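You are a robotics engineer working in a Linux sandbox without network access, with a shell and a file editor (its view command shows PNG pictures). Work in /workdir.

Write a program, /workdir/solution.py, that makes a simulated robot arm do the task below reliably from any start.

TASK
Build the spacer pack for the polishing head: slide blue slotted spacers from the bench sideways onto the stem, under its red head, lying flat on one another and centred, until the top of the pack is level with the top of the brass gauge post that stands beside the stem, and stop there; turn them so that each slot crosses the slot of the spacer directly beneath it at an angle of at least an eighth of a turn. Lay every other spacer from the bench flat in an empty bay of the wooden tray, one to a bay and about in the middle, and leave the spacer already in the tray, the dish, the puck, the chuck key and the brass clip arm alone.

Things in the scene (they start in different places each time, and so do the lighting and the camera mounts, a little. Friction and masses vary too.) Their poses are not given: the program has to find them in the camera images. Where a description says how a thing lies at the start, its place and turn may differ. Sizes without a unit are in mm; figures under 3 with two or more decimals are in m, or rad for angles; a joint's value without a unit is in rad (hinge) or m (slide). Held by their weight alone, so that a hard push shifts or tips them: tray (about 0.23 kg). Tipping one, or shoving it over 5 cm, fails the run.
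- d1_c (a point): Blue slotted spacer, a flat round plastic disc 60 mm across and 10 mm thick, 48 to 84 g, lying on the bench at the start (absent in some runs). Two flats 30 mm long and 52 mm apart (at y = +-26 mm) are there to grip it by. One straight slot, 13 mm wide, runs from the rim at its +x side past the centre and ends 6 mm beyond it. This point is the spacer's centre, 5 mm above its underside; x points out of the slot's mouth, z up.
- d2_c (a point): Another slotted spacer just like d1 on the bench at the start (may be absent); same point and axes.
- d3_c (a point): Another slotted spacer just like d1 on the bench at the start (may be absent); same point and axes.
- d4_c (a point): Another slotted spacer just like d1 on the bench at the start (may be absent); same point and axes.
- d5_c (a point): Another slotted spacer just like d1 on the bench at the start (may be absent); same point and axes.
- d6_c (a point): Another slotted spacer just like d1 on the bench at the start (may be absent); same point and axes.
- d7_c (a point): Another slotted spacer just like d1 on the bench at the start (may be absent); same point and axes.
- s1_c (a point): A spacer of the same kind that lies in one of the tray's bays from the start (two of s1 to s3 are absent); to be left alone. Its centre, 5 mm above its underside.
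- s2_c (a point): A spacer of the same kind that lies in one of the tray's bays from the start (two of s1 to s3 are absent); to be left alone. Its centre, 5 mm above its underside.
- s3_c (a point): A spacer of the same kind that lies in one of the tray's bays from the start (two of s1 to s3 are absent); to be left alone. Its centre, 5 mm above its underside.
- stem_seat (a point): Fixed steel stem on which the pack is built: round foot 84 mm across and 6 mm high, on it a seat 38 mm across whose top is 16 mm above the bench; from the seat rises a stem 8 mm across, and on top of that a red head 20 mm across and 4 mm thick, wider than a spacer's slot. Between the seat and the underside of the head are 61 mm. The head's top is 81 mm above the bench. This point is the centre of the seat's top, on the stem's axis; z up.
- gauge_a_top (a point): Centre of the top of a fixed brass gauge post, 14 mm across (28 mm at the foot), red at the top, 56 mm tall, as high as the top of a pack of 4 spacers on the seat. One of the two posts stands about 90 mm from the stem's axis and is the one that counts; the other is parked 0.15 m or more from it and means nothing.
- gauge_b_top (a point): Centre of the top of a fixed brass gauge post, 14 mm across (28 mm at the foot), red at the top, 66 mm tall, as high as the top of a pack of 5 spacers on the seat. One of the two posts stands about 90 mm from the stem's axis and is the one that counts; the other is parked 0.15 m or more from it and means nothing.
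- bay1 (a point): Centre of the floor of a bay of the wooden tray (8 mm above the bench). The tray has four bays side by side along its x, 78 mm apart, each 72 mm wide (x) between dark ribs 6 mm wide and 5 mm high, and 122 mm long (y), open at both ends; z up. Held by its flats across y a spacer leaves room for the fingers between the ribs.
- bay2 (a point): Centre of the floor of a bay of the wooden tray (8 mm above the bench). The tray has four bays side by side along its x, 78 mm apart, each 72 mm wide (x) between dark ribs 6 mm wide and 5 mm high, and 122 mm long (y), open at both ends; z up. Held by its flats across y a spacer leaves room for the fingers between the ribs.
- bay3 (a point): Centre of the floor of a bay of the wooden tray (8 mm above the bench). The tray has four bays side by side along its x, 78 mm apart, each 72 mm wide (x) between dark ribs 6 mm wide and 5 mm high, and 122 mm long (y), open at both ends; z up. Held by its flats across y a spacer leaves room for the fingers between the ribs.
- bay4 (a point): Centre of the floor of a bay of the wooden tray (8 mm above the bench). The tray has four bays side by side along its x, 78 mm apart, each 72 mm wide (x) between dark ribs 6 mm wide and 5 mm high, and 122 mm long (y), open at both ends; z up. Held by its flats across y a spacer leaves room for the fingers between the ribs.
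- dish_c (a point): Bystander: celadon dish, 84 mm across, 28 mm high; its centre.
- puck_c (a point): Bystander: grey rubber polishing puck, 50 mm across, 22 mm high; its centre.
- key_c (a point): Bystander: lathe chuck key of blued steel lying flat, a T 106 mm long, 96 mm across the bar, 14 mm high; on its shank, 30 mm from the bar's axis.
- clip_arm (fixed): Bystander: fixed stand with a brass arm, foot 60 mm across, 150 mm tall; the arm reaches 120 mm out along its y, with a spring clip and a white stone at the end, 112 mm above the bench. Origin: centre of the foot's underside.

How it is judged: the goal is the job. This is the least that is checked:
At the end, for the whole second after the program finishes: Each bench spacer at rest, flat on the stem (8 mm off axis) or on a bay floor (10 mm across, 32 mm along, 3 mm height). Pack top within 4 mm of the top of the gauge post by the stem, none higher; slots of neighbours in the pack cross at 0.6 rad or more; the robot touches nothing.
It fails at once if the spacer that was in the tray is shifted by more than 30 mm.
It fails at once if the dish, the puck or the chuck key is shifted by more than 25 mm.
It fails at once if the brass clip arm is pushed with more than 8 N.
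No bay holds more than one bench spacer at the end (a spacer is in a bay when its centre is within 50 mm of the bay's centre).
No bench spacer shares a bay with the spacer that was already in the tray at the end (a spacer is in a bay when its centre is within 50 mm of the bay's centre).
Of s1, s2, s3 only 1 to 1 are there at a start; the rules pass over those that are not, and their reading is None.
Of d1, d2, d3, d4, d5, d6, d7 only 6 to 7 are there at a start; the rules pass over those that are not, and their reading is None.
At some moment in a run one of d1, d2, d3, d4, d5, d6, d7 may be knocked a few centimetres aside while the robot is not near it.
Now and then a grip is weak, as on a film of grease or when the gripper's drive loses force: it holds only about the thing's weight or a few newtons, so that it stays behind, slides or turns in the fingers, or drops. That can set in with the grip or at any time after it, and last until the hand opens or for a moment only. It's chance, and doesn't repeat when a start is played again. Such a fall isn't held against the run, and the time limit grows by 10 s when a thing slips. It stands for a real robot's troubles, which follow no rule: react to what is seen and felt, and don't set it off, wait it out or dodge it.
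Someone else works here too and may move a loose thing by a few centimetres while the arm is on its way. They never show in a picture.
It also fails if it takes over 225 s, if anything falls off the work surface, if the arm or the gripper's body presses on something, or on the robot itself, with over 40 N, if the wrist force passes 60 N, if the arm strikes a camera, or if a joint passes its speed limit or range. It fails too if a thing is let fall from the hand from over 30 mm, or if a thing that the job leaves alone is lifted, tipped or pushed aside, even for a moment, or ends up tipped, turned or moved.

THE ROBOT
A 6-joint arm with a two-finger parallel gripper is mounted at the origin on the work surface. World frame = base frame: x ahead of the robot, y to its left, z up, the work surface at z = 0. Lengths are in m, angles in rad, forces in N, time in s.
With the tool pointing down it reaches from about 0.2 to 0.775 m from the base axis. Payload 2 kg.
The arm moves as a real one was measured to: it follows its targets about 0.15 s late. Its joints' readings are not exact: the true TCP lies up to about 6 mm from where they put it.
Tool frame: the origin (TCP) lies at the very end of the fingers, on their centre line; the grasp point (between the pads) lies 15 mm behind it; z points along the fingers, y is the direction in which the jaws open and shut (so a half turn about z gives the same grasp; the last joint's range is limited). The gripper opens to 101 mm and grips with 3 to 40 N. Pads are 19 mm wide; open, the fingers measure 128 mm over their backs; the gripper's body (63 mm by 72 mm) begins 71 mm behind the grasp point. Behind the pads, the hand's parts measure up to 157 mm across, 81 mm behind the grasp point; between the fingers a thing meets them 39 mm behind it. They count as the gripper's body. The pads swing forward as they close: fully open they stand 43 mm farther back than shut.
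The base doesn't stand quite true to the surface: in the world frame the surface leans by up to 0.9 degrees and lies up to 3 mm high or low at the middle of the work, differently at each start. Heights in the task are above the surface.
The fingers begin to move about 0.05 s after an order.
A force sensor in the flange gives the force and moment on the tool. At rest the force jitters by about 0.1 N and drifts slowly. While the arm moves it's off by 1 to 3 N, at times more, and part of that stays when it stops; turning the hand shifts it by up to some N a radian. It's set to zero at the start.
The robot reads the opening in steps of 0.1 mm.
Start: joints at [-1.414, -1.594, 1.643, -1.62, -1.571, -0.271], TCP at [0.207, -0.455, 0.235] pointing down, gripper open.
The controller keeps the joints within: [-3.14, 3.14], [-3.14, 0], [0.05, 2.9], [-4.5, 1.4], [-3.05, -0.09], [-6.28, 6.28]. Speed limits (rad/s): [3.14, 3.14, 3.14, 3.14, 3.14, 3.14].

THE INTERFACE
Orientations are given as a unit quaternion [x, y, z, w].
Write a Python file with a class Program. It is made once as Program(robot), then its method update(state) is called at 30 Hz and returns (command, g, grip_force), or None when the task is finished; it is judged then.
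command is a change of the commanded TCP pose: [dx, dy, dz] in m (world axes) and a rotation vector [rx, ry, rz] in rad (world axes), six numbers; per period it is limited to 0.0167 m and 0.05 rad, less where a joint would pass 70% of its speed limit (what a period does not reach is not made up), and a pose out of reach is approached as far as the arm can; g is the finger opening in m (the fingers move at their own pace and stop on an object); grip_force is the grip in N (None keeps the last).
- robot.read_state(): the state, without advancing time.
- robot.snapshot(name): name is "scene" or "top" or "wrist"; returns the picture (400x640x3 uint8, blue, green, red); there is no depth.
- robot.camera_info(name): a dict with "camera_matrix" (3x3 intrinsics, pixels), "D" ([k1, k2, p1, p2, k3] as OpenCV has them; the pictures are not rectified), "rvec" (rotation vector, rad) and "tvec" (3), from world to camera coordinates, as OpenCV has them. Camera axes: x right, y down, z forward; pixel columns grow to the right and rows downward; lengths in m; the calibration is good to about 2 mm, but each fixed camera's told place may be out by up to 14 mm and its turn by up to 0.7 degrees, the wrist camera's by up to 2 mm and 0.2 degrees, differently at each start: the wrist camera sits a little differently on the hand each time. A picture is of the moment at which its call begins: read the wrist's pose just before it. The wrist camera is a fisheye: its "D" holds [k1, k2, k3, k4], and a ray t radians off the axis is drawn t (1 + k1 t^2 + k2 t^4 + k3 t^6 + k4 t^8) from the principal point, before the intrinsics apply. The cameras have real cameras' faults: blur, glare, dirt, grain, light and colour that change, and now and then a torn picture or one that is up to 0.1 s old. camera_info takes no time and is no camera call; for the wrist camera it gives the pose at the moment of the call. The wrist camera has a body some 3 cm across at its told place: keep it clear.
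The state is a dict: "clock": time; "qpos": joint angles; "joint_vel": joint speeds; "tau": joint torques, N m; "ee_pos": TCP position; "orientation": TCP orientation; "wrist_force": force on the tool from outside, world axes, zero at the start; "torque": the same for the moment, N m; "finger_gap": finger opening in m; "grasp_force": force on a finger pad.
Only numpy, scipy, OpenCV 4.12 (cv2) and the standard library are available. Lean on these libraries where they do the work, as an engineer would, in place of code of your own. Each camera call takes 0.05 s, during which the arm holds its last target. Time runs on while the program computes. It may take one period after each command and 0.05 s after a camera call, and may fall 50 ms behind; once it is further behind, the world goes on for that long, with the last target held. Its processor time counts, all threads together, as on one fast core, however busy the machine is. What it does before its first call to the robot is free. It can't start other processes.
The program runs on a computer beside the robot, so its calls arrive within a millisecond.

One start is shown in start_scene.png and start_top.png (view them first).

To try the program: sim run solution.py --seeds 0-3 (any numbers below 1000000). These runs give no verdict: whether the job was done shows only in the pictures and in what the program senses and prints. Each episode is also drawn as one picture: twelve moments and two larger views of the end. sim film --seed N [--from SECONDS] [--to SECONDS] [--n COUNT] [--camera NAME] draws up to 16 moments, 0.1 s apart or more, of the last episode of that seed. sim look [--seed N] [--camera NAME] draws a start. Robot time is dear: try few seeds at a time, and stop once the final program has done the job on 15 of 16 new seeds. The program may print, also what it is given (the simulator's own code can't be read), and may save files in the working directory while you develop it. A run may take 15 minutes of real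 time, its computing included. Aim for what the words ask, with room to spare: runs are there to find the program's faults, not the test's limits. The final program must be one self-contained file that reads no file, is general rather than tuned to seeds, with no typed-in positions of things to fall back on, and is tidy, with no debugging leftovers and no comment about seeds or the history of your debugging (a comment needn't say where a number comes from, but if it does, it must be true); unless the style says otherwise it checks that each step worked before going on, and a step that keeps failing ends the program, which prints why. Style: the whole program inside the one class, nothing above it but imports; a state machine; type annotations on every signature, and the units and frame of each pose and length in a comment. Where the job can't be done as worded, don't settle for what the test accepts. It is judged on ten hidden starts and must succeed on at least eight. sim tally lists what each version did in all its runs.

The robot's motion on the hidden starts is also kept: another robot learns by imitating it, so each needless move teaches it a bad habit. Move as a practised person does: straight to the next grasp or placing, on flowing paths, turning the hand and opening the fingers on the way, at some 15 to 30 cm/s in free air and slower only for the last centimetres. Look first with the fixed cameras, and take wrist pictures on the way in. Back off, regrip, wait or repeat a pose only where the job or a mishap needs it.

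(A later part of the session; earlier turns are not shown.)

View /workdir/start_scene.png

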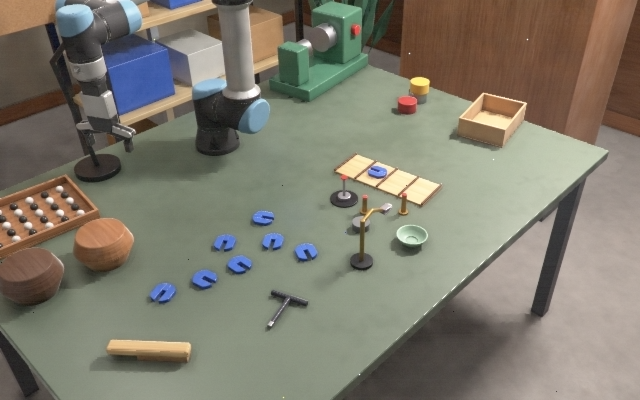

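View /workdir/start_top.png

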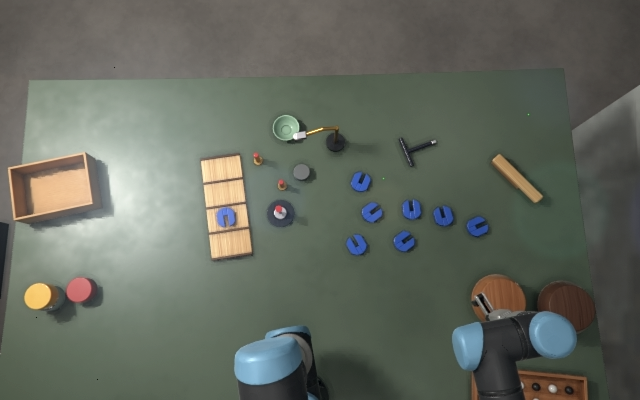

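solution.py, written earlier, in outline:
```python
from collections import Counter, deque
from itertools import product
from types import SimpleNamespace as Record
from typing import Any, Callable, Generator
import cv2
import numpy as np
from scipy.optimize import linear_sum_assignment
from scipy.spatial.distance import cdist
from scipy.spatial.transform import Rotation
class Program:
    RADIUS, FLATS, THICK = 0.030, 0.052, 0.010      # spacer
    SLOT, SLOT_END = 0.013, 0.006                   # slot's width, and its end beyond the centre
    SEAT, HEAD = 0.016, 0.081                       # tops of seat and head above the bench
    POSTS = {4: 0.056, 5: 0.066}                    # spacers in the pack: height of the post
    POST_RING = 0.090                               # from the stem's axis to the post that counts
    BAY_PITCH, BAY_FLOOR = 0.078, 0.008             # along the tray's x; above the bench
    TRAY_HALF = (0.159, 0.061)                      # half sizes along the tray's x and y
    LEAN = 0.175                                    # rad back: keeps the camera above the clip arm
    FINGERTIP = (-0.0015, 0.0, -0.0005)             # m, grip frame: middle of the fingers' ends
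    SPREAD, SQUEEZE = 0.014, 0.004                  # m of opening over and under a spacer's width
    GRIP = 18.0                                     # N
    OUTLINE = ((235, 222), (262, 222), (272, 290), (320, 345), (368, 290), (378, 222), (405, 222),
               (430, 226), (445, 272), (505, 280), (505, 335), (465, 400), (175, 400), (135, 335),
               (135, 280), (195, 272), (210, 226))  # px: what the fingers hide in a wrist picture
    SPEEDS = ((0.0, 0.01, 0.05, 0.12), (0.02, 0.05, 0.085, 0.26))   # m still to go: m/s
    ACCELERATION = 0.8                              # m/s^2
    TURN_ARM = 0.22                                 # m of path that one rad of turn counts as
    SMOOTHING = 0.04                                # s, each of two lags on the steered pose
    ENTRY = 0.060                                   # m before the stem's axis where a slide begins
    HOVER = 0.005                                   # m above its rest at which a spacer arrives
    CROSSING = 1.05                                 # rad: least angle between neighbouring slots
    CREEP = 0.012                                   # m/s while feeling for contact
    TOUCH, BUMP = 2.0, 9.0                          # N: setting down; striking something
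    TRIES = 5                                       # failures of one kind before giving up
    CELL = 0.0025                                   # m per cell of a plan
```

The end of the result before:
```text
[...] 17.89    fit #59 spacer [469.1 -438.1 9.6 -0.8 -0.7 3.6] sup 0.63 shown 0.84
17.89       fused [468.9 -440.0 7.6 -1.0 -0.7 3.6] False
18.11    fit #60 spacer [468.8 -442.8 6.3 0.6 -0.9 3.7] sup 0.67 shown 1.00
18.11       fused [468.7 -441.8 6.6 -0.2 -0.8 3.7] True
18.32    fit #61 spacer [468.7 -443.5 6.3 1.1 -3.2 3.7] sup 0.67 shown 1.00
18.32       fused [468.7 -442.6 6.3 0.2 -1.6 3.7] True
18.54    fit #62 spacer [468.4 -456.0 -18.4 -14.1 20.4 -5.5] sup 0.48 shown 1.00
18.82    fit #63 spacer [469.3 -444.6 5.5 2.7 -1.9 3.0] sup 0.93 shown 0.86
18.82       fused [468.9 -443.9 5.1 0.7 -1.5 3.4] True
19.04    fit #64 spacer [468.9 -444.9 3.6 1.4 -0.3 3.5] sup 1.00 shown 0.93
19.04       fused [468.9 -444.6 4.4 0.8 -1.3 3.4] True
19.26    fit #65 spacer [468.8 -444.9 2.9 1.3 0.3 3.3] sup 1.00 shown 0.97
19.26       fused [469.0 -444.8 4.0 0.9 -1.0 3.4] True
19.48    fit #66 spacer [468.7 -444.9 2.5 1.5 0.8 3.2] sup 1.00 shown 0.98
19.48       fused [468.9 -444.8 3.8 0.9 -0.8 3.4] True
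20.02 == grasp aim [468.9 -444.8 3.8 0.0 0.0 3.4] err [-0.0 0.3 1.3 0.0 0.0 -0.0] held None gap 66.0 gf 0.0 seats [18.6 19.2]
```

```bash
cd /workdir; wc -l solution.py; cat > dev/show.py <<'E'
import sys,pickle,numpy as np,cv2
sys.path.insert(0,'/workdir')
from solution import Program
from types import SimpleNamespace as NS
P=Program.__new__(Program); P._build_models()
def load(sd):
    d=pickle.load(open(f'/workdir/data/r{sd}.pkl','rb'))
    for v in d['V']: v['image']=cv2.imdecode(v['image'],1)
    return d
def view(v):
    w=NS(**v); w.image=v['image'].astype(np.float32); w.tints={}; return w
if __name__=='__main__':
    d=load(sys.argv[1]); ims=[]
    for k in sys.argv[2:]:
        v=d['V'][int(k)]; im=v['image'].copy()
        if v['name']=='wrist': im=cv2.convertScaleAbs(im,alpha=1.4)
        for thing,guess,spread,turn,eye,pose,sup in v['fits']:
            if pose is None: continue
            M=P._matrix(pose); pts=P.outlines[thing].points@M[:3,:3].T+M[:3,3]
            for u in P._project(NS(eye=eye,turn=turn,lens=v['lens']),pts): cv2.circle(im,tuple(np.int32(u.round())),1,(0,255,255),-1)
        cv2.putText(im,'#%s %.1f %s'%(k,v['t'],v['state']),(5,15),0,.5,(0,0,255),1); ims.append(im)
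    while len(ims)%2: ims.append(ims[0]*0)
    cv2.imwrite('/workdir/pics/m0.png',np.vstack([np.hstack(ims[i:i+2]) for i in range(0,len(ims),2)]))
E
awk '$1>24 && $1<48' data/r3.txt | cut -c1-170 | grep -v "shown 1.00$" | head -70; echo; awk '$1>28.5 && $1<32' data/r3.txt | cut -c1-150|head -40;  echo; awk '$1>43 && $1<54' data/r2.txt | grep -E "==|fused|RETRY" | cut -c1-150; python3 -c "
import pickle
for s in (2,3):
    d=pickle.load(open(f'data/r{s}.pkl','rb')); print(d['tray'],[(i,round(v['t'],1),v['name']) for i,v in enumerate(d['V']) if 40<v['t']<53 and (i%4==0 or v['name']!='wrist')])"
```

```text
1129 solution.py
24.20 == grasp aim [546.2 -237.4 3.9 0.0 0.0 -25.0] err [-0.1 0.0 1.0 0.0 0.0 -0.0] held None gap 66.0 gf 0.0 seats [13.4 16.  14.2]
24.43 == thread aim [546.2 -237.4 3.9 0.0 0.0 -25.0] err [0.2 -0.1 0.3 -0.0 -0.0 -0.0] held [-0.3 -0.3 -0.3 0.3 -1.0 -0.5] gap 51.2 gf 18.4 seats [13.4 16.  14.2]
25.52       fused [468.6 5.3 79.2 0.0 -0.0 0.0] False
26.38       fused [468.1 6.2 79.2 -0.0 -0.0 -0.0] True
26.60       fused [468.1 6.4 79.2 -0.0 -0.0 -0.0] True
26.82       fused [468.1 6.3 79.2 -0.0 -0.0 0.0] True
27.03       fused [468.1 6.3 79.2 -0.0 -0.0 0.0] True
27.25       fused [468.1 6.3 79.2 -0.0 -0.0 -0.0] True
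27.63 == lower aim [468.7 6.2 59.2 0.1 2.1 -47.0] err [-4.2 4.6 -0.1 -0.0 0.0 -0.0] held [-0.3 -0.4 -5.0 -0.1 -2.1 -0.8] gap 50.1 gf 19.6 seats [13.4 16.  14.2]
28.17 == release aim [468.7 6.2 55.4 0.1 2.1 -47.0] err [0.0 0.0 -0.2 0.0 -0.0 -0.0] held [-0.3 -0.4 -5.0 -0.1 -2.1 -0.8] gap 50.1 gf 19.8 seats [13.4 16.  14.2 15.2]
28.33 == choose aim [468.7 6.2 55.4 0.1 2.1 -47.0] err [-0.0 0.0 -0.4 -0.0 0.0 -0.0] held None gap 63.6 gf 0.0 seats [13.4 16.  14.2 15.2]
28.33 == reach aim [468.7 6.2 55.4 0.1 2.1 -47.0] err [-0.0 0.0 -0.4 -0.0 0.0 -0.0] held None gap 63.6 gf 0.0 seats [13.4 16.  14.2 15.2]
29.15    fit #103 spacer [444.4 -328.8 8.6 -0.2 -2.4 11.3] sup 0.73 shown 0.72
29.15       fused [443.4 -330.9 6.0 -0.6 -2.5 11.3] False
29.37       fused [443.7 -330.0 7.3 0.2 -2.5 11.2] True
29.58       fused [440.2 -341.2 -9.4 -7.2 25.1 1.6] False
29.80       fused [437.7 -337.6 -10.3 -4.7 20.2 1.0] True
30.02       fused [438.0 -336.2 -8.8 -2.5 21.0 1.5] True
30.23    fit #108 spacer [440.6 -331.7 2.1 -7.8 27.2 7.8] sup 0.94 shown 0.91
30.23       fused [438.0 -336.2 -8.9 -2.5 21.1 1.5] False
30.45       fused [440.8 -331.2 2.5 -3.4 26.9 9.7] True
30.67       fused [440.9 -331.1 2.8 -0.8 27.0 10.6] True
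30.88       fused [441.1 -331.0 2.5 -0.3 28.6 10.9] True
31.10    fit #112 spacer [442.3 -330.7 4.5 2.4 37.6 10.8] sup 0.97 shown 0.92
31.10       fused [441.4 -330.9 2.6 2.3 31.4 11.7] True
31.52 == grasp aim [441.4 -330.9 2.6 0.0 0.0 11.7] err [-0.1 0.0 1.1 0.0 0.0 -0.1] held None gap 66.0 gf 0.0 seats [13.4 16.  14.2 15.2]
31.75 == stow aim [441.4 -330.9 2.6 0.0 0.0 11.7] err [0.2 -0.2 0.4 -0.0 -0.0 -0.0] held [-0.1 0.0 -0.4 2.4 31.5 0.0] gap 51.2 gf 17.0 seats [13.4 16.  14.2 15.2]
31.75 RETRY carrying a spacer: askew set_aside
31.75 ->  set_aside
31.75 == set_aside aim [441.4 -330.9 2.6 0.0 0.0 11.7] err [0.2 -0.2 0.4 -0.0 -0.0 -0.0] held [-0.1 0.0 -0.4 2.4 31.5 0.0] gap 51.2 gf 17.0 seats [13.4 16.  14.2 15.2]
33.50 == lower aim [379.3 -318.9 20.9 0.0 0.0 30.0] err [-0.0 0.0 6.0 0.0 0.0 -0.0] held [-0.1 0.0 -0.4 0.0 0.0 0.0] gap 51.2 gf 18.4 seats [13.4 16.  14.2 15.2]
35.27 == release aim [379.3 -318.9 2.2 0.0 0.0 30.0] err [-0.0 0.0 -0.2 0.0 0.0 0.0] held [-0.1 0.0 -0.4 0.0 0.0 0.0] gap 51.2 gf 18.8 seats [13.4 16.  14.2 15.2]
35.43 == choose aim [379.3 -318.9 2.2 0.0 0.0 30.0] err [-0.0 0.0 -0.4 0.0 -0.0 0.0] held None gap 64.6 gf 0.0 seats [13.4 16.  14.2 15.2]
35.43 == reach aim [379.3 -318.9 2.2 0.0 0.0 30.0] err [-0.0 0.0 -0.4 0.0 -0.0 0.0] held None gap 64.6 gf 0.0 seats [13.4 16.  14.2 15.2]
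35.43    fit #116 spacer [380.2 -319.1 1.2 -0.6 0.1 29.0] sup 0.97 shown 0.79
35.43       fused [379.9 -319.3 0.1 -0.6 0.1 29.0] False
35.65    fit #117 spacer [380.0 -319.3 0.4 -0.9 0.2 29.3] sup 0.97 shown 0.86
35.65       fused [379.9 -319.4 0.1 -0.7 0.1 29.2] True
35.87       fused [380.0 -319.3 0.2 -0.8 0.0 29.2] True
36.08       fused [379.8 -319.4 0.3 -0.9 0.0 29.2] True
36.30       fused [379.8 -319.4 0.4 -0.9 0.0 29.3] True
36.52       fused [379.8 -319.4 0.4 -1.0 0.0 29.3] True
36.73       fused [379.9 -319.3 0.5 -1.0 0.0 29.3] True
37.28 == grasp aim [379.9 -319.3 0.5 0.0 0.0 29.3] err [-0.0 0.1 1.3 0.0 -0.0 -0.0] held None gap 66.0 gf 0.0 seats [13.4 16.  14.2 15.2]
37.52 == stow aim [379.9 -319.3 0.5 0.0 0.0 29.3] err [0.1 -0.2 0.3 -0.0 -0.0 -0.0] held [0.2 -0.3 -0.3 -1.0 0.0 -0.2] gap 51.3 gf 16.7 seats [13.4 16.  14.2 15.2]
37.82 RETRY a spacer slipped out of the fingers recover
37.82 ->  recover
37.82 == recover aim [379.8 -318.6 26.3 0.0 -0.0 29.3] err [0.0 -0.7 -18.3 0.0 0.0 0.0] held [0.9 -0.4 -0.3 -1.0 0.0 -0.3] gap 49.9 gf 0.3 seats [13.4 16.  14.2 15.2]
38.22 == choose aim [379.8 -318.6 26.3 0.0 -0.0 29.3] err [0.0 -0.1 -0.3 -0.0 0.0 0.0] held None gap 66.0 gf 0.0 seats [13.4 16.  14.2 15.2]
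38.22 == reach aim [379.8 -318.6 26.3 0.0 -0.0 29.3] err [0.0 -0.1 -0.3 -0.0 0.0 0.0] held None gap 66.0 gf 0.0 seats [13.4 16.  14.2 15.2]
38.22    fit #127 spacer [379.2 -316.8 1.6 -1.8 -0.6 28.1] sup 0.98 shown 0.99
38.22       fused [379.2 -316.8 1.5 -1.8 -0.6 28.1] False
38.53       fused [379.1 -316.8 1.4 -1.7 -0.5 28.3] True
38.75       fused [379.1 -316.8 1.4 -1.6 -0.6 28.3] True
38.97       fused [379.0 -316.9 1.2 -2.0 -0.5 28.2] True
39.18       fused [379.0 -316.9 1.2 -2.1 -0.3 28.2] True
39.40       fused [379.0 -316.9 1.1 -2.2 -0.1 28.2] True
39.62    fit #133 spacer [379.2 -316.8 1.8 -2.4 -0.8 28.2] sup 0.98 shown 0.98
39.62       fused [379.0 -316.9 1.3 -2.2 -0.2 28.2] True
40.10 == grasp aim [379.0 -316.9 1.3 0.0 0.0 28.2] err [-0.0 0.1 1.3 0.0 0.0 -0.0] held None gap 66.0 gf 0.0 seats [13.4 16.  14.2 15.2]
40.33 == stow aim [379.0 -316.9 1.3 0.0 0.0 28.2] err [0.1 -0.2 0.3 -0.0 -0.0 -0.0] held [0.2 -0.3 -0.3 -2.2 -0.2 -0.2] gap 51.3 gf 16.6 seats [13.4 16.  14.2 15.2]
42.93       fused [558.4 303.4 10.2 0.0 -0.0 7.1] False
43.15       fused [558.3 303.6 10.2 0.0 0.0 7.1] True
43.37       fused [558.4 303.9 10.2 0.0 0.0 7.1] True
45.32 RETRY carrying a spacer: not seen clearly stow
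45.32 == stow aim [442.1 289.8 42.6 2.2 0.2 7.6] err [-0.1 -0.0 -0.1 -0.0 0.0 -0.0] held [0.2 -0.4 -0.4 -2.2 -0.2 -0.5] gap 51.2 gf 18.5 seats [13.4 16.  14.2 15.2]
47.57 RETRY carrying a spacer: not seen clearly stow
47.57 == stow aim [438.1 283.0 42.6 2.2 0.2 10.5] err [-0.1 -0.0 -0.1 -0.0 0.0 -0.1] held [0.2 -0.5 -0.4 -2.2 -0.2 -0.5] gap 51.2 gf 18.5 seats [13.4 16.  14.2 15.2]

29.15    fit #103 spacer [444.4 -328.8 8.6 -0.2 -2.4 11.3] sup 0.73 shown 0.72
29.15       fused [443.4 -330.9 6.0 -0.6 -2.5 11.3] False
29.37    fit #104 spacer [444.2 -328.7 9.2 1.0 -2.6 11.0] sup 0.82 shown 1.00
29.37       fused [443.7 -330.0 7.3 0.2 -2.5 11.2] True
29.58    fit #105 spacer [439.5 -342.5 -11.8 -7.3 25.0 1.7] sup 0.67 shown 1.00
29.58       fused [440.2 -341.2 -9.4 -7.2 25.1 1.6] False
29.80    fit #106 spacer [437.1 -337.0 -12.1 -1.8 14.9 1.0] sup 0.66 shown 1.00
29.80       fused [437.7 -337.6 -10.3 -4.7 20.2 1.0] True
30.02    fit #107 spacer [437.3 -333.6 -10.2 5.0 26.0 0.8] sup 0.86 shown 1.00
30.02       fused [438.0 -336.2 -8.8 -2.5 21.0 1.5] True
30.23    fit #108 spacer [440.6 -331.7 2.1 -7.8 27.2 7.8] sup 0.94 shown 0.91
30.23       fused [438.0 -336.2 -8.9 -2.5 21.1 1.5] False
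30.45    fit #109 spacer [440.9 -331.2 2.5 1.1 27.0 11.5] sup 0.94 shown 1.00
30.45       fused [440.8 -331.2 2.5 -3.4 26.9 9.7] True
30.67    fit #110 spacer [441.0 -331.0 2.4 4.2 27.5 12.7] sup 0.97 shown 1.00
30.67       fused [440.9 -331.1 2.8 -0.8 27.0 10.6] True
30.88    fit #111 spacer [441.7 -330.9 3.2 1.5 33.3 11.7] sup 0.95 shown 1.00
30.88       fused [441.1 -331.0 2.5 -0.3 28.6 10.9] True
31.10    fit #112 spacer [442.3 -330.7 4.5 2.4 37.6 10.8] sup 0.97 shown 0.92
31.10       fused [441.4 -330.9 2.6 2.3 31.4 11.7] True
31.52 == grasp aim [441.4 -330.9 2.6 0.0 0.0 11.7] err [-0.1 0.0 1.1 0.0 0.0 -0.1] held None gap 66.0 gf 0.0 seats [13.4 16.  14.2 15.2]
31.75    fit #113 spacer [1.3 -0.2 1.1 1.5 39.5 -1.4] sup 0.84 shown 1.00
31.75 == stow aim [441.4 -330.9 2.6 0.0 0.0 11.7] err [0.2 -0.2 0.4 -0.0 -0.0 -0.0] held [-0.1 0.0 -0.4 2.4 31.5 0.0] gap 51.2 gf 17.0 seats [13.4 16.
31.75 RETRY carrying a spacer: askew set_aside
31.75 ->  set_aside
31.75 == set_aside aim [441.4 -330.9 2.6 0.0 0.0 11.7] err [0.2 -0.2 0.4 -0.0 -0.0 -0.0] held [-0.1 0.0 -0.4 2.4 31.5 0.0] gap 51.2 gf 17.0 seats [13.

43.29       fused [539.0 -342.4 5.0 0.1 -0.6 61.9] True
43.51       fused [539.6 -343.1 4.7 -0.1 -0.6 63.0] True
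43.73       fused [539.4 -342.8 4.8 -0.1 -0.6 62.9] True
43.94       fused [539.4 -342.8 4.8 -0.1 -0.6 62.8] True
44.16       fused [539.4 -342.7 4.7 -0.1 -0.6 62.8] True
44.61 == grasp aim [539.4 -342.7 4.7 0.0 0.0 62.8] err [-0.1 0.2 1.4 0.0 -0.0 -0.0] held None gap 66.0 gf 0.0 seats [18.6 19.2 21.1 20.6 20.5]
44.84 == stow aim [539.4 -342.7 4.7 0.0 0.0 62.8] err [0.1 0.1 0.4 -0.0 0.0 -0.0] held [0.1 -0.5 -0.4 -0.1 -0.6 -0.4] gap 51.2 gf 18.0 seats [18.6 19.
47.66       fused [443.3 391.2 12.9 0.0 0.0 5.0] False
47.88       fused [444.1 395.8 12.8 -0.0 0.0 3.6] True
48.09       fused [443.9 396.4 12.9 -0.0 0.0 2.6] True
48.31       fused [443.7 396.7 12.9 -0.0 0.0 2.6] True
48.52       fused [443.2 398.6 12.7 -0.0 0.0 2.0] True
48.74       fused [443.1 398.4 12.8 -0.0 0.0 2.0] True
48.96       fused [442.9 398.1 12.8 -0.0 0.0 2.0] True
49.17       fused [442.9 398.0 12.9 -0.0 0.0 2.0] True
49.59 == lower aim [481.3 400.2 25.5 0.1 0.5 2.4] err [-0.1 0.2 5.2 -0.0 0.0 -0.1] held [0.5 -0.8 -0.7 -0.1 -0.5 -0.4] gap 51.2 gf 18.5 seats [18.6 19
50.16 == release aim [481.3 400.2 21.3 0.1 0.5 2.4] err [-0.0 0.2 -0.2 0.0 -0.0 -0.0] held [0.5 -0.8 -0.7 -0.1 -0.5 -0.4] gap 51.2 gf 18.9 seats [18.6
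50.33 == choose aim [481.3 400.2 21.3 0.1 0.5 2.4] err [-0.0 0.2 -0.5 -0.0 0.0 -0.0] held None gap 64.7 gf 0.0 seats [18.6 19.2 21.1 20.6 20.5]
50.33 == verify aim [481.3 400.2 21.3 0.1 0.5 2.4] err [-0.0 0.2 -0.5 -0.0 0.0 -0.0] held None gap 64.7 gf 0.0 seats [18.6 19.2 21.1 20.6 20.5]
51.64 RETRY a spacer is out of place choose
51.64 == choose aim [466.0 387.4 110.0 0.0 0.0 2.4] err [4.8 4.1 -1.0 0.0 -0.0 -0.0] held None gap 66.0 gf 0.0 seats [18.6 19.2 21.1 20.6 20.5]
51.64 == reach aim [466.0 387.4 110.0 0.0 0.0 2.4] err [4.8 4.1 -1.0 0.0 -0.0 -0.0] held None gap 66.0 gf 0.0 seats [18.6 19.2 21.1 20.6 20.5]
51.64       fused [481.3 399.1 18.2 0.7 -3.6 2.3] False
51.64 == reach aim [466.0 387.4 110.0 0.0 0.0 2.4] err [4.8 4.1 -1.0 0.0 -0.0 -0.0] held None gap 66.0 gf 0.0 seats [18.6 19.2 21.1 20.6 20.5]
51.96       fused [482.3 399.3 19.1 -1.1 -2.8 2.5] False
52.17       fused [482.2 399.4 19.6 -1.2 -1.1 2.5] True
52.39       fused [482.1 399.3 20.3 -1.0 -1.0 2.6] True
52.61       fused [482.0 399.3 20.6 -0.9 -1.3 2.5] True
52.83       fused [481.9 399.4 20.4 -0.8 -1.2 2.6] True
53.31 == grasp aim [481.9 399.4 20.4 0.0 0.0 2.6] err [-0.1 0.2 1.4 -0.0 0.0 -0.0] held None gap 66.0 gf 0.0 seats [18.6 19.2 21.1 20.6 20.5]
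53.54 == stow aim [481.9 399.4 20.4 0.0 0.0 2.6] err [0.2 0.3 0.4 0.0 -0.0 -0.0] held [0.0 -0.5 -0.4 -0.8 -1.1 -0.4] gap 51.2 gf 18.3 seats [18.6 19.2
53.98       fused [442.8 397.3 12.9 0.0 0.0 2.1] False
[0.44760386 0.39315509 0.008      0.         0.         0.08726646] [(141, 40.5, 'top'), (142, 40.5, 'scene'), (144, 42.2, 'wrist'), (148, 43.5, 'wrist'), (152, 44.8, 'wrist'), (156, 45.7, 'wrist'), (160, 46.6, 'wrist'), (164, 47.4, 'wrist'), (168, 48.3, 'wrist'), (172, 49.2, 'wrist'), (173, 50.2, 'top'), (174, 50.2, 'scene'), (176, 51.6, 'top'), (177, 51.6, 'scene'), (180, 52.2, 'wrist')]
[0.55363402 0.30288337 0.008      0.         0.         0.17453293] [(136, 40.8, 'wrist'), (140, 41.6, 'wrist'), (144, 42.5, 'wrist'), (148, 43.4, 'wrist'), (152, 44.2, 'wrist'), (156, 45.1, 'wrist'), (160, 46.0, 'wrist'), (164, 46.8, 'wrist'), (168, 47.7, 'wrist'), (172, 48.6, 'wrist'), (176, 49.4, 'wrist'), (180, 50.3, 'wrist'), (184, 51.2, 'wrist'), (188, 52.0, 'wrist'), (192, 52.9, 'wrist')]
```

```bash
cd /workdir; python3 dev/show.py 3 104 109 112 113 95 101 146 156; cp pics/m0.png pics/m1.png; python3 dev/show.py 2 176 177 169 175; awk '$1>24.3 && $1<26.5' data/r3.txt | cut -c1-100
```

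View /workdir/pics/m1.png

View /workdir/pics/m0.png

```text
24.43    fit #86 spacer [0.3 -0.4 0.7 0.2 -0.0 -1.1] sup 0.91 shown 1.00
24.43    fit #86 spacer [-0.3 -0.4 -0.3 0.3 -1.0 -0.9] sup 0.91 shown 1.00
24.43 == thread aim [546.2 -237.4 3.9 0.0 0.0 -25.0] err [0.2 -0.1 0.3 -0.0 -0.0 -0.0] held [-0.3 -0
24.65    fit #87 spacer [0.5 -0.4 1.0 0.3 0.0 -1.0] sup 0.92 shown 1.00
24.65    fit #87 spacer [-0.2 -0.5 -0.3 0.3 -1.0 -0.9] sup 0.91 shown 1.00
24.87    fit #88 spacer [0.6 -0.4 1.1 0.1 0.2 -0.8] sup 0.92 shown 1.00
24.87    fit #88 spacer [-0.2 -0.5 -0.3 0.3 -1.0 -0.2] sup 0.92 shown 1.00
25.08    fit #89 spacer [0.4 -0.5 0.5 0.1 0.2 -0.5] sup 0.92 shown 1.00
25.08    fit #89 spacer [-0.1 -0.5 -0.3 0.3 -1.0 -0.3] sup 0.92 shown 1.00
25.30    fit #90 spacer [0.3 -0.5 0.5 0.2 0.5 -0.6] sup 0.92 shown 1.00
25.30    fit #90 spacer [-0.2 -0.5 -0.3 0.3 -1.0 -0.4] sup 0.91 shown 1.00
25.52    fit #91 spacer [0.4 -0.5 0.6 0.1 0.3 -0.7] sup 0.91 shown 1.00
25.52    fit #91 spacer [-0.1 -0.5 -0.2 0.3 -1.0 -0.4] sup 0.90 shown 1.00
25.52    fit #91 head [469.3 3.7 80.8 0.0 -0.0 0.0] sup 0.94 shown 1.00
25.52    fit #91 post [558.3 -3.2 63.1 0.0 0.0 0.0] sup 0.67 shown 1.00
25.52       fused [468.6 5.3 79.2 0.0 -0.0 0.0] False
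25.73    fit #92 spacer [0.6 -0.4 1.1 0.2 -0.7 -0.8] sup 0.92 shown 1.00
25.73    fit #92 spacer [-0.1 -0.5 -0.2 0.3 -1.0 -0.3] sup 0.92 shown 1.00
25.95    fit #93 spacer [-0.3 -0.3 -5.0 -0.0 -2.2 -0.8] sup 0.90 shown 1.00
26.17    fit #94 spacer [-0.2 -0.4 -4.9 -0.1 -2.0 -0.8] sup 0.86 shown 1.00
26.38    fit #95 spacer [-0.5 -0.4 -5.3 -0.3 -2.5 -0.6] sup 0.85 shown 1.00
26.38    fit #95 spacer [-0.3 -0.4 -5.0 -0.1 -2.1 -0.7] sup 0.85 shown 1.00
26.38    fit #95 head [468.1 6.4 80.1 0.0 0.0 -0.0] sup 0.92 shown 1.00
26.38    fit #95 post [556.6 5.6 61.2 0.0 -0.0 0.0] sup 1.00 shown 1.00
26.38       fused [468.1 6.2 79.2 -0.0 -0.0 -0.0] True
```

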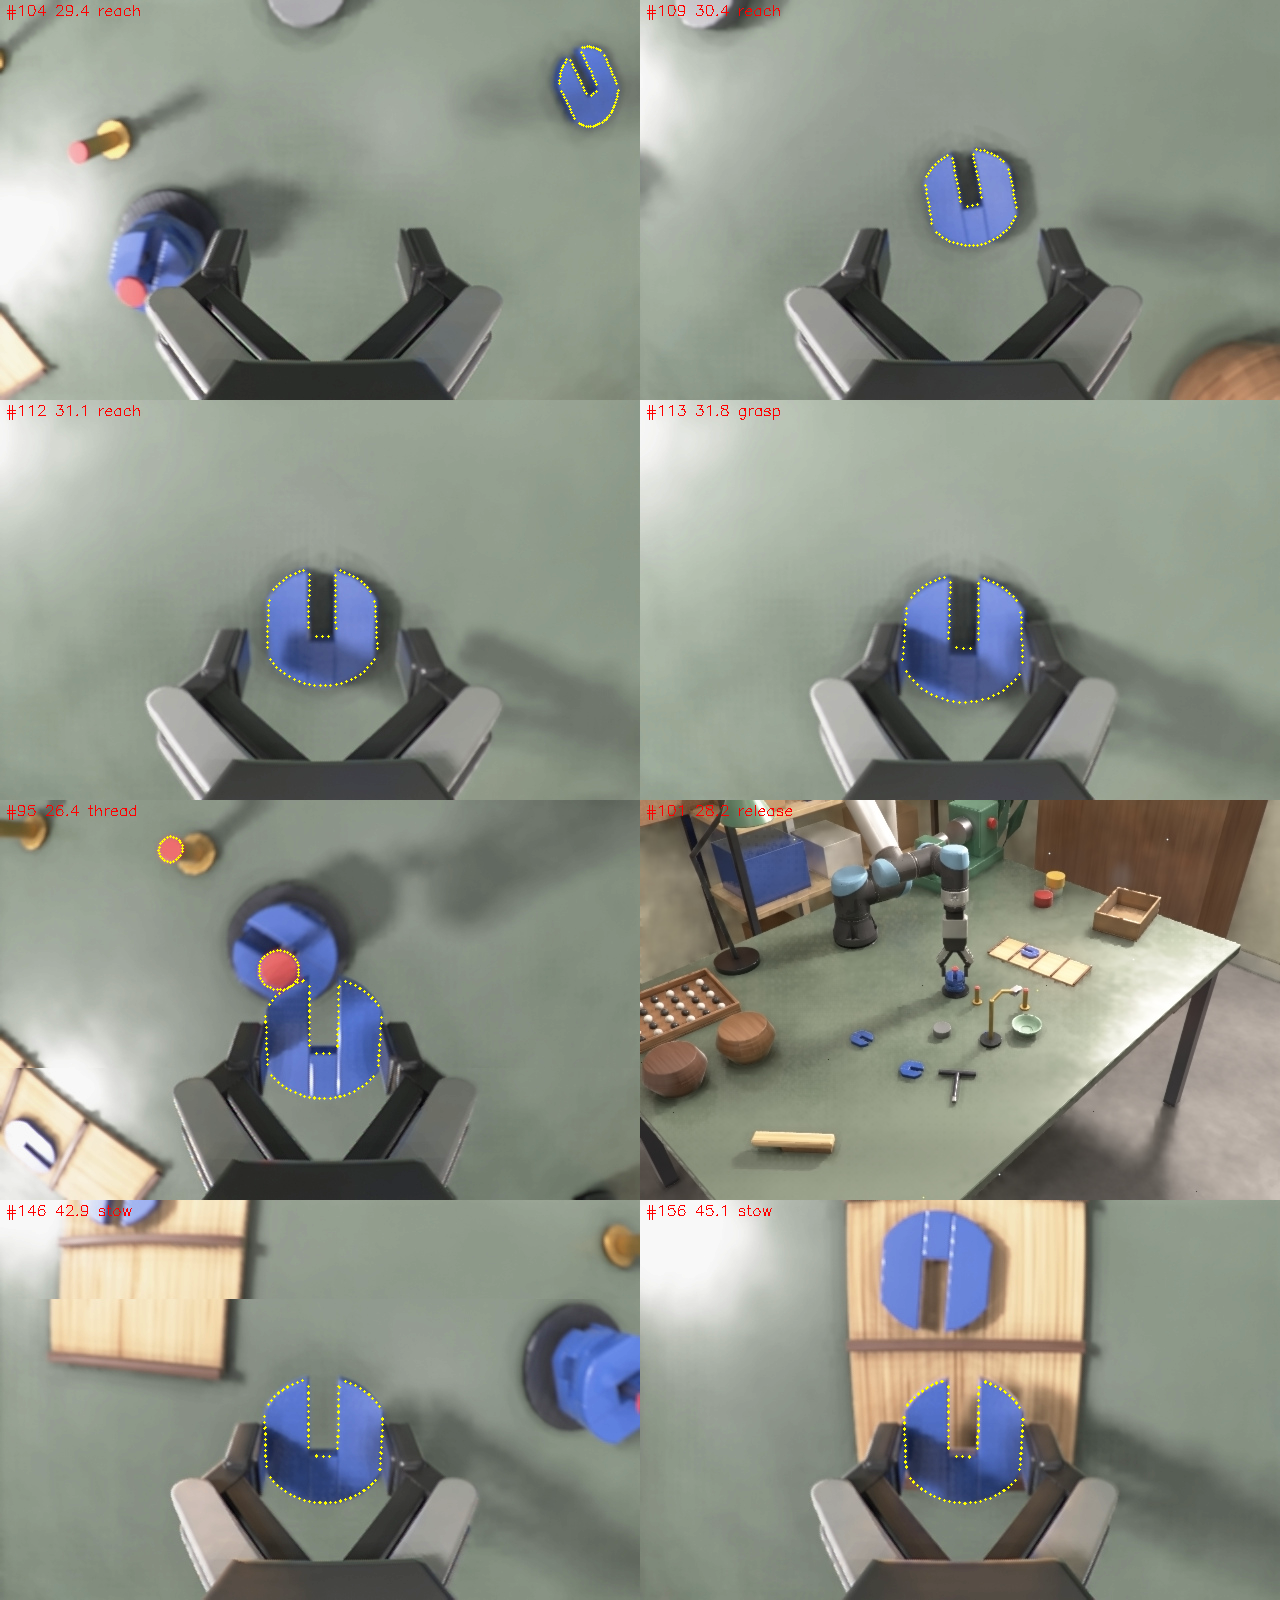

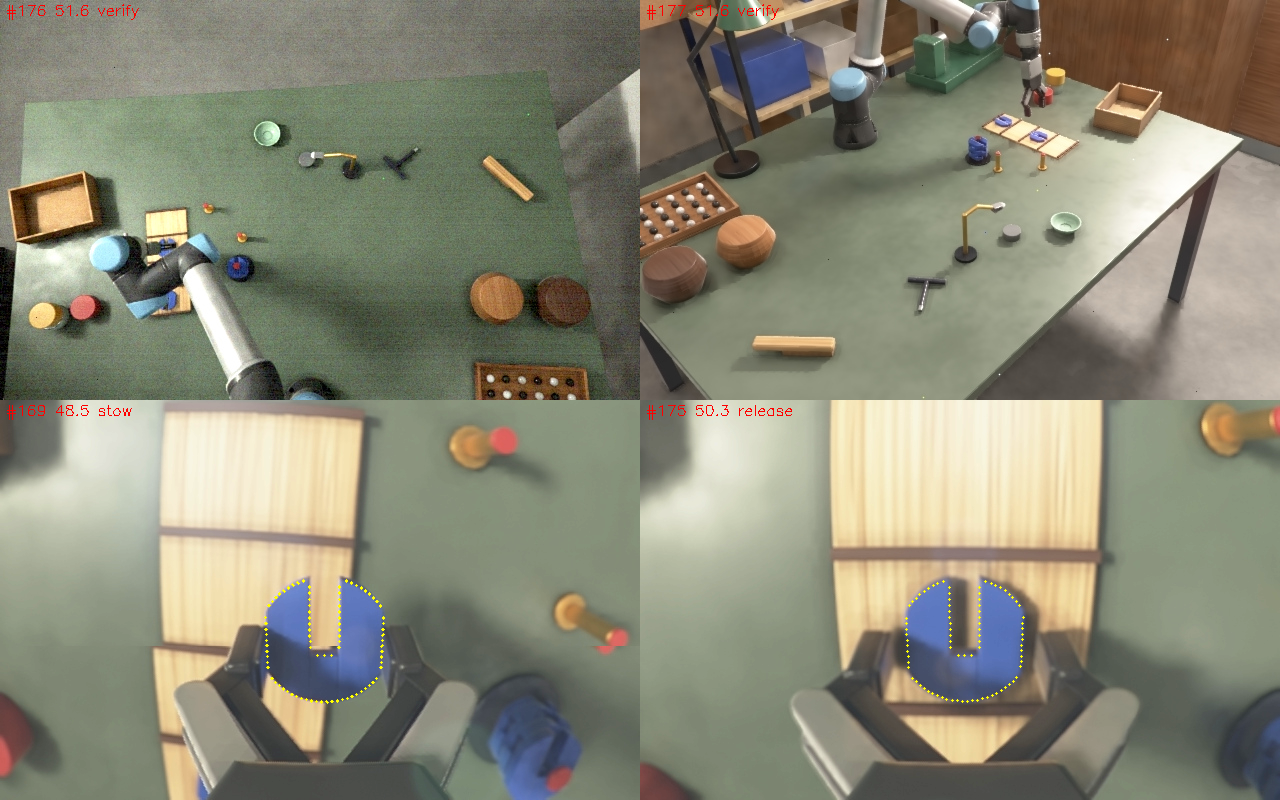

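```bash
cd /workdir; sim film --seed 2 --from 43.6 --to 45.2 --n 4 --camera top; cat > dev/g.py <<'E'
from show import *
d=load(2); ims=[]
for k in (141,142,176,177,len(d['V'])-2,len(d['V'])-1):
    v=d['V'][k]; c=(np.r_[d['stem'][:2],.04]-v['eye'])@v['turn'].T; u=(v['lens'][0]@(c/c[2]))[:2].astype(int)
    ims.append(cv2.resize(v['image'][u[1]-30:u[1]+30,u[0]-30:u[0]+30],None,fx=6,fy=6,interpolation=cv2.INTER_CUBIC))
cv2.imwrite('pics/m0.png',np.vstack([np.hstack(ims[0::2]),np.hstack(ims[1::2])]))
E
python3 dev/g.py
```

View /workdir/pics/m0.png

```text
picture: /workdir/pics/part_0_2.png
```

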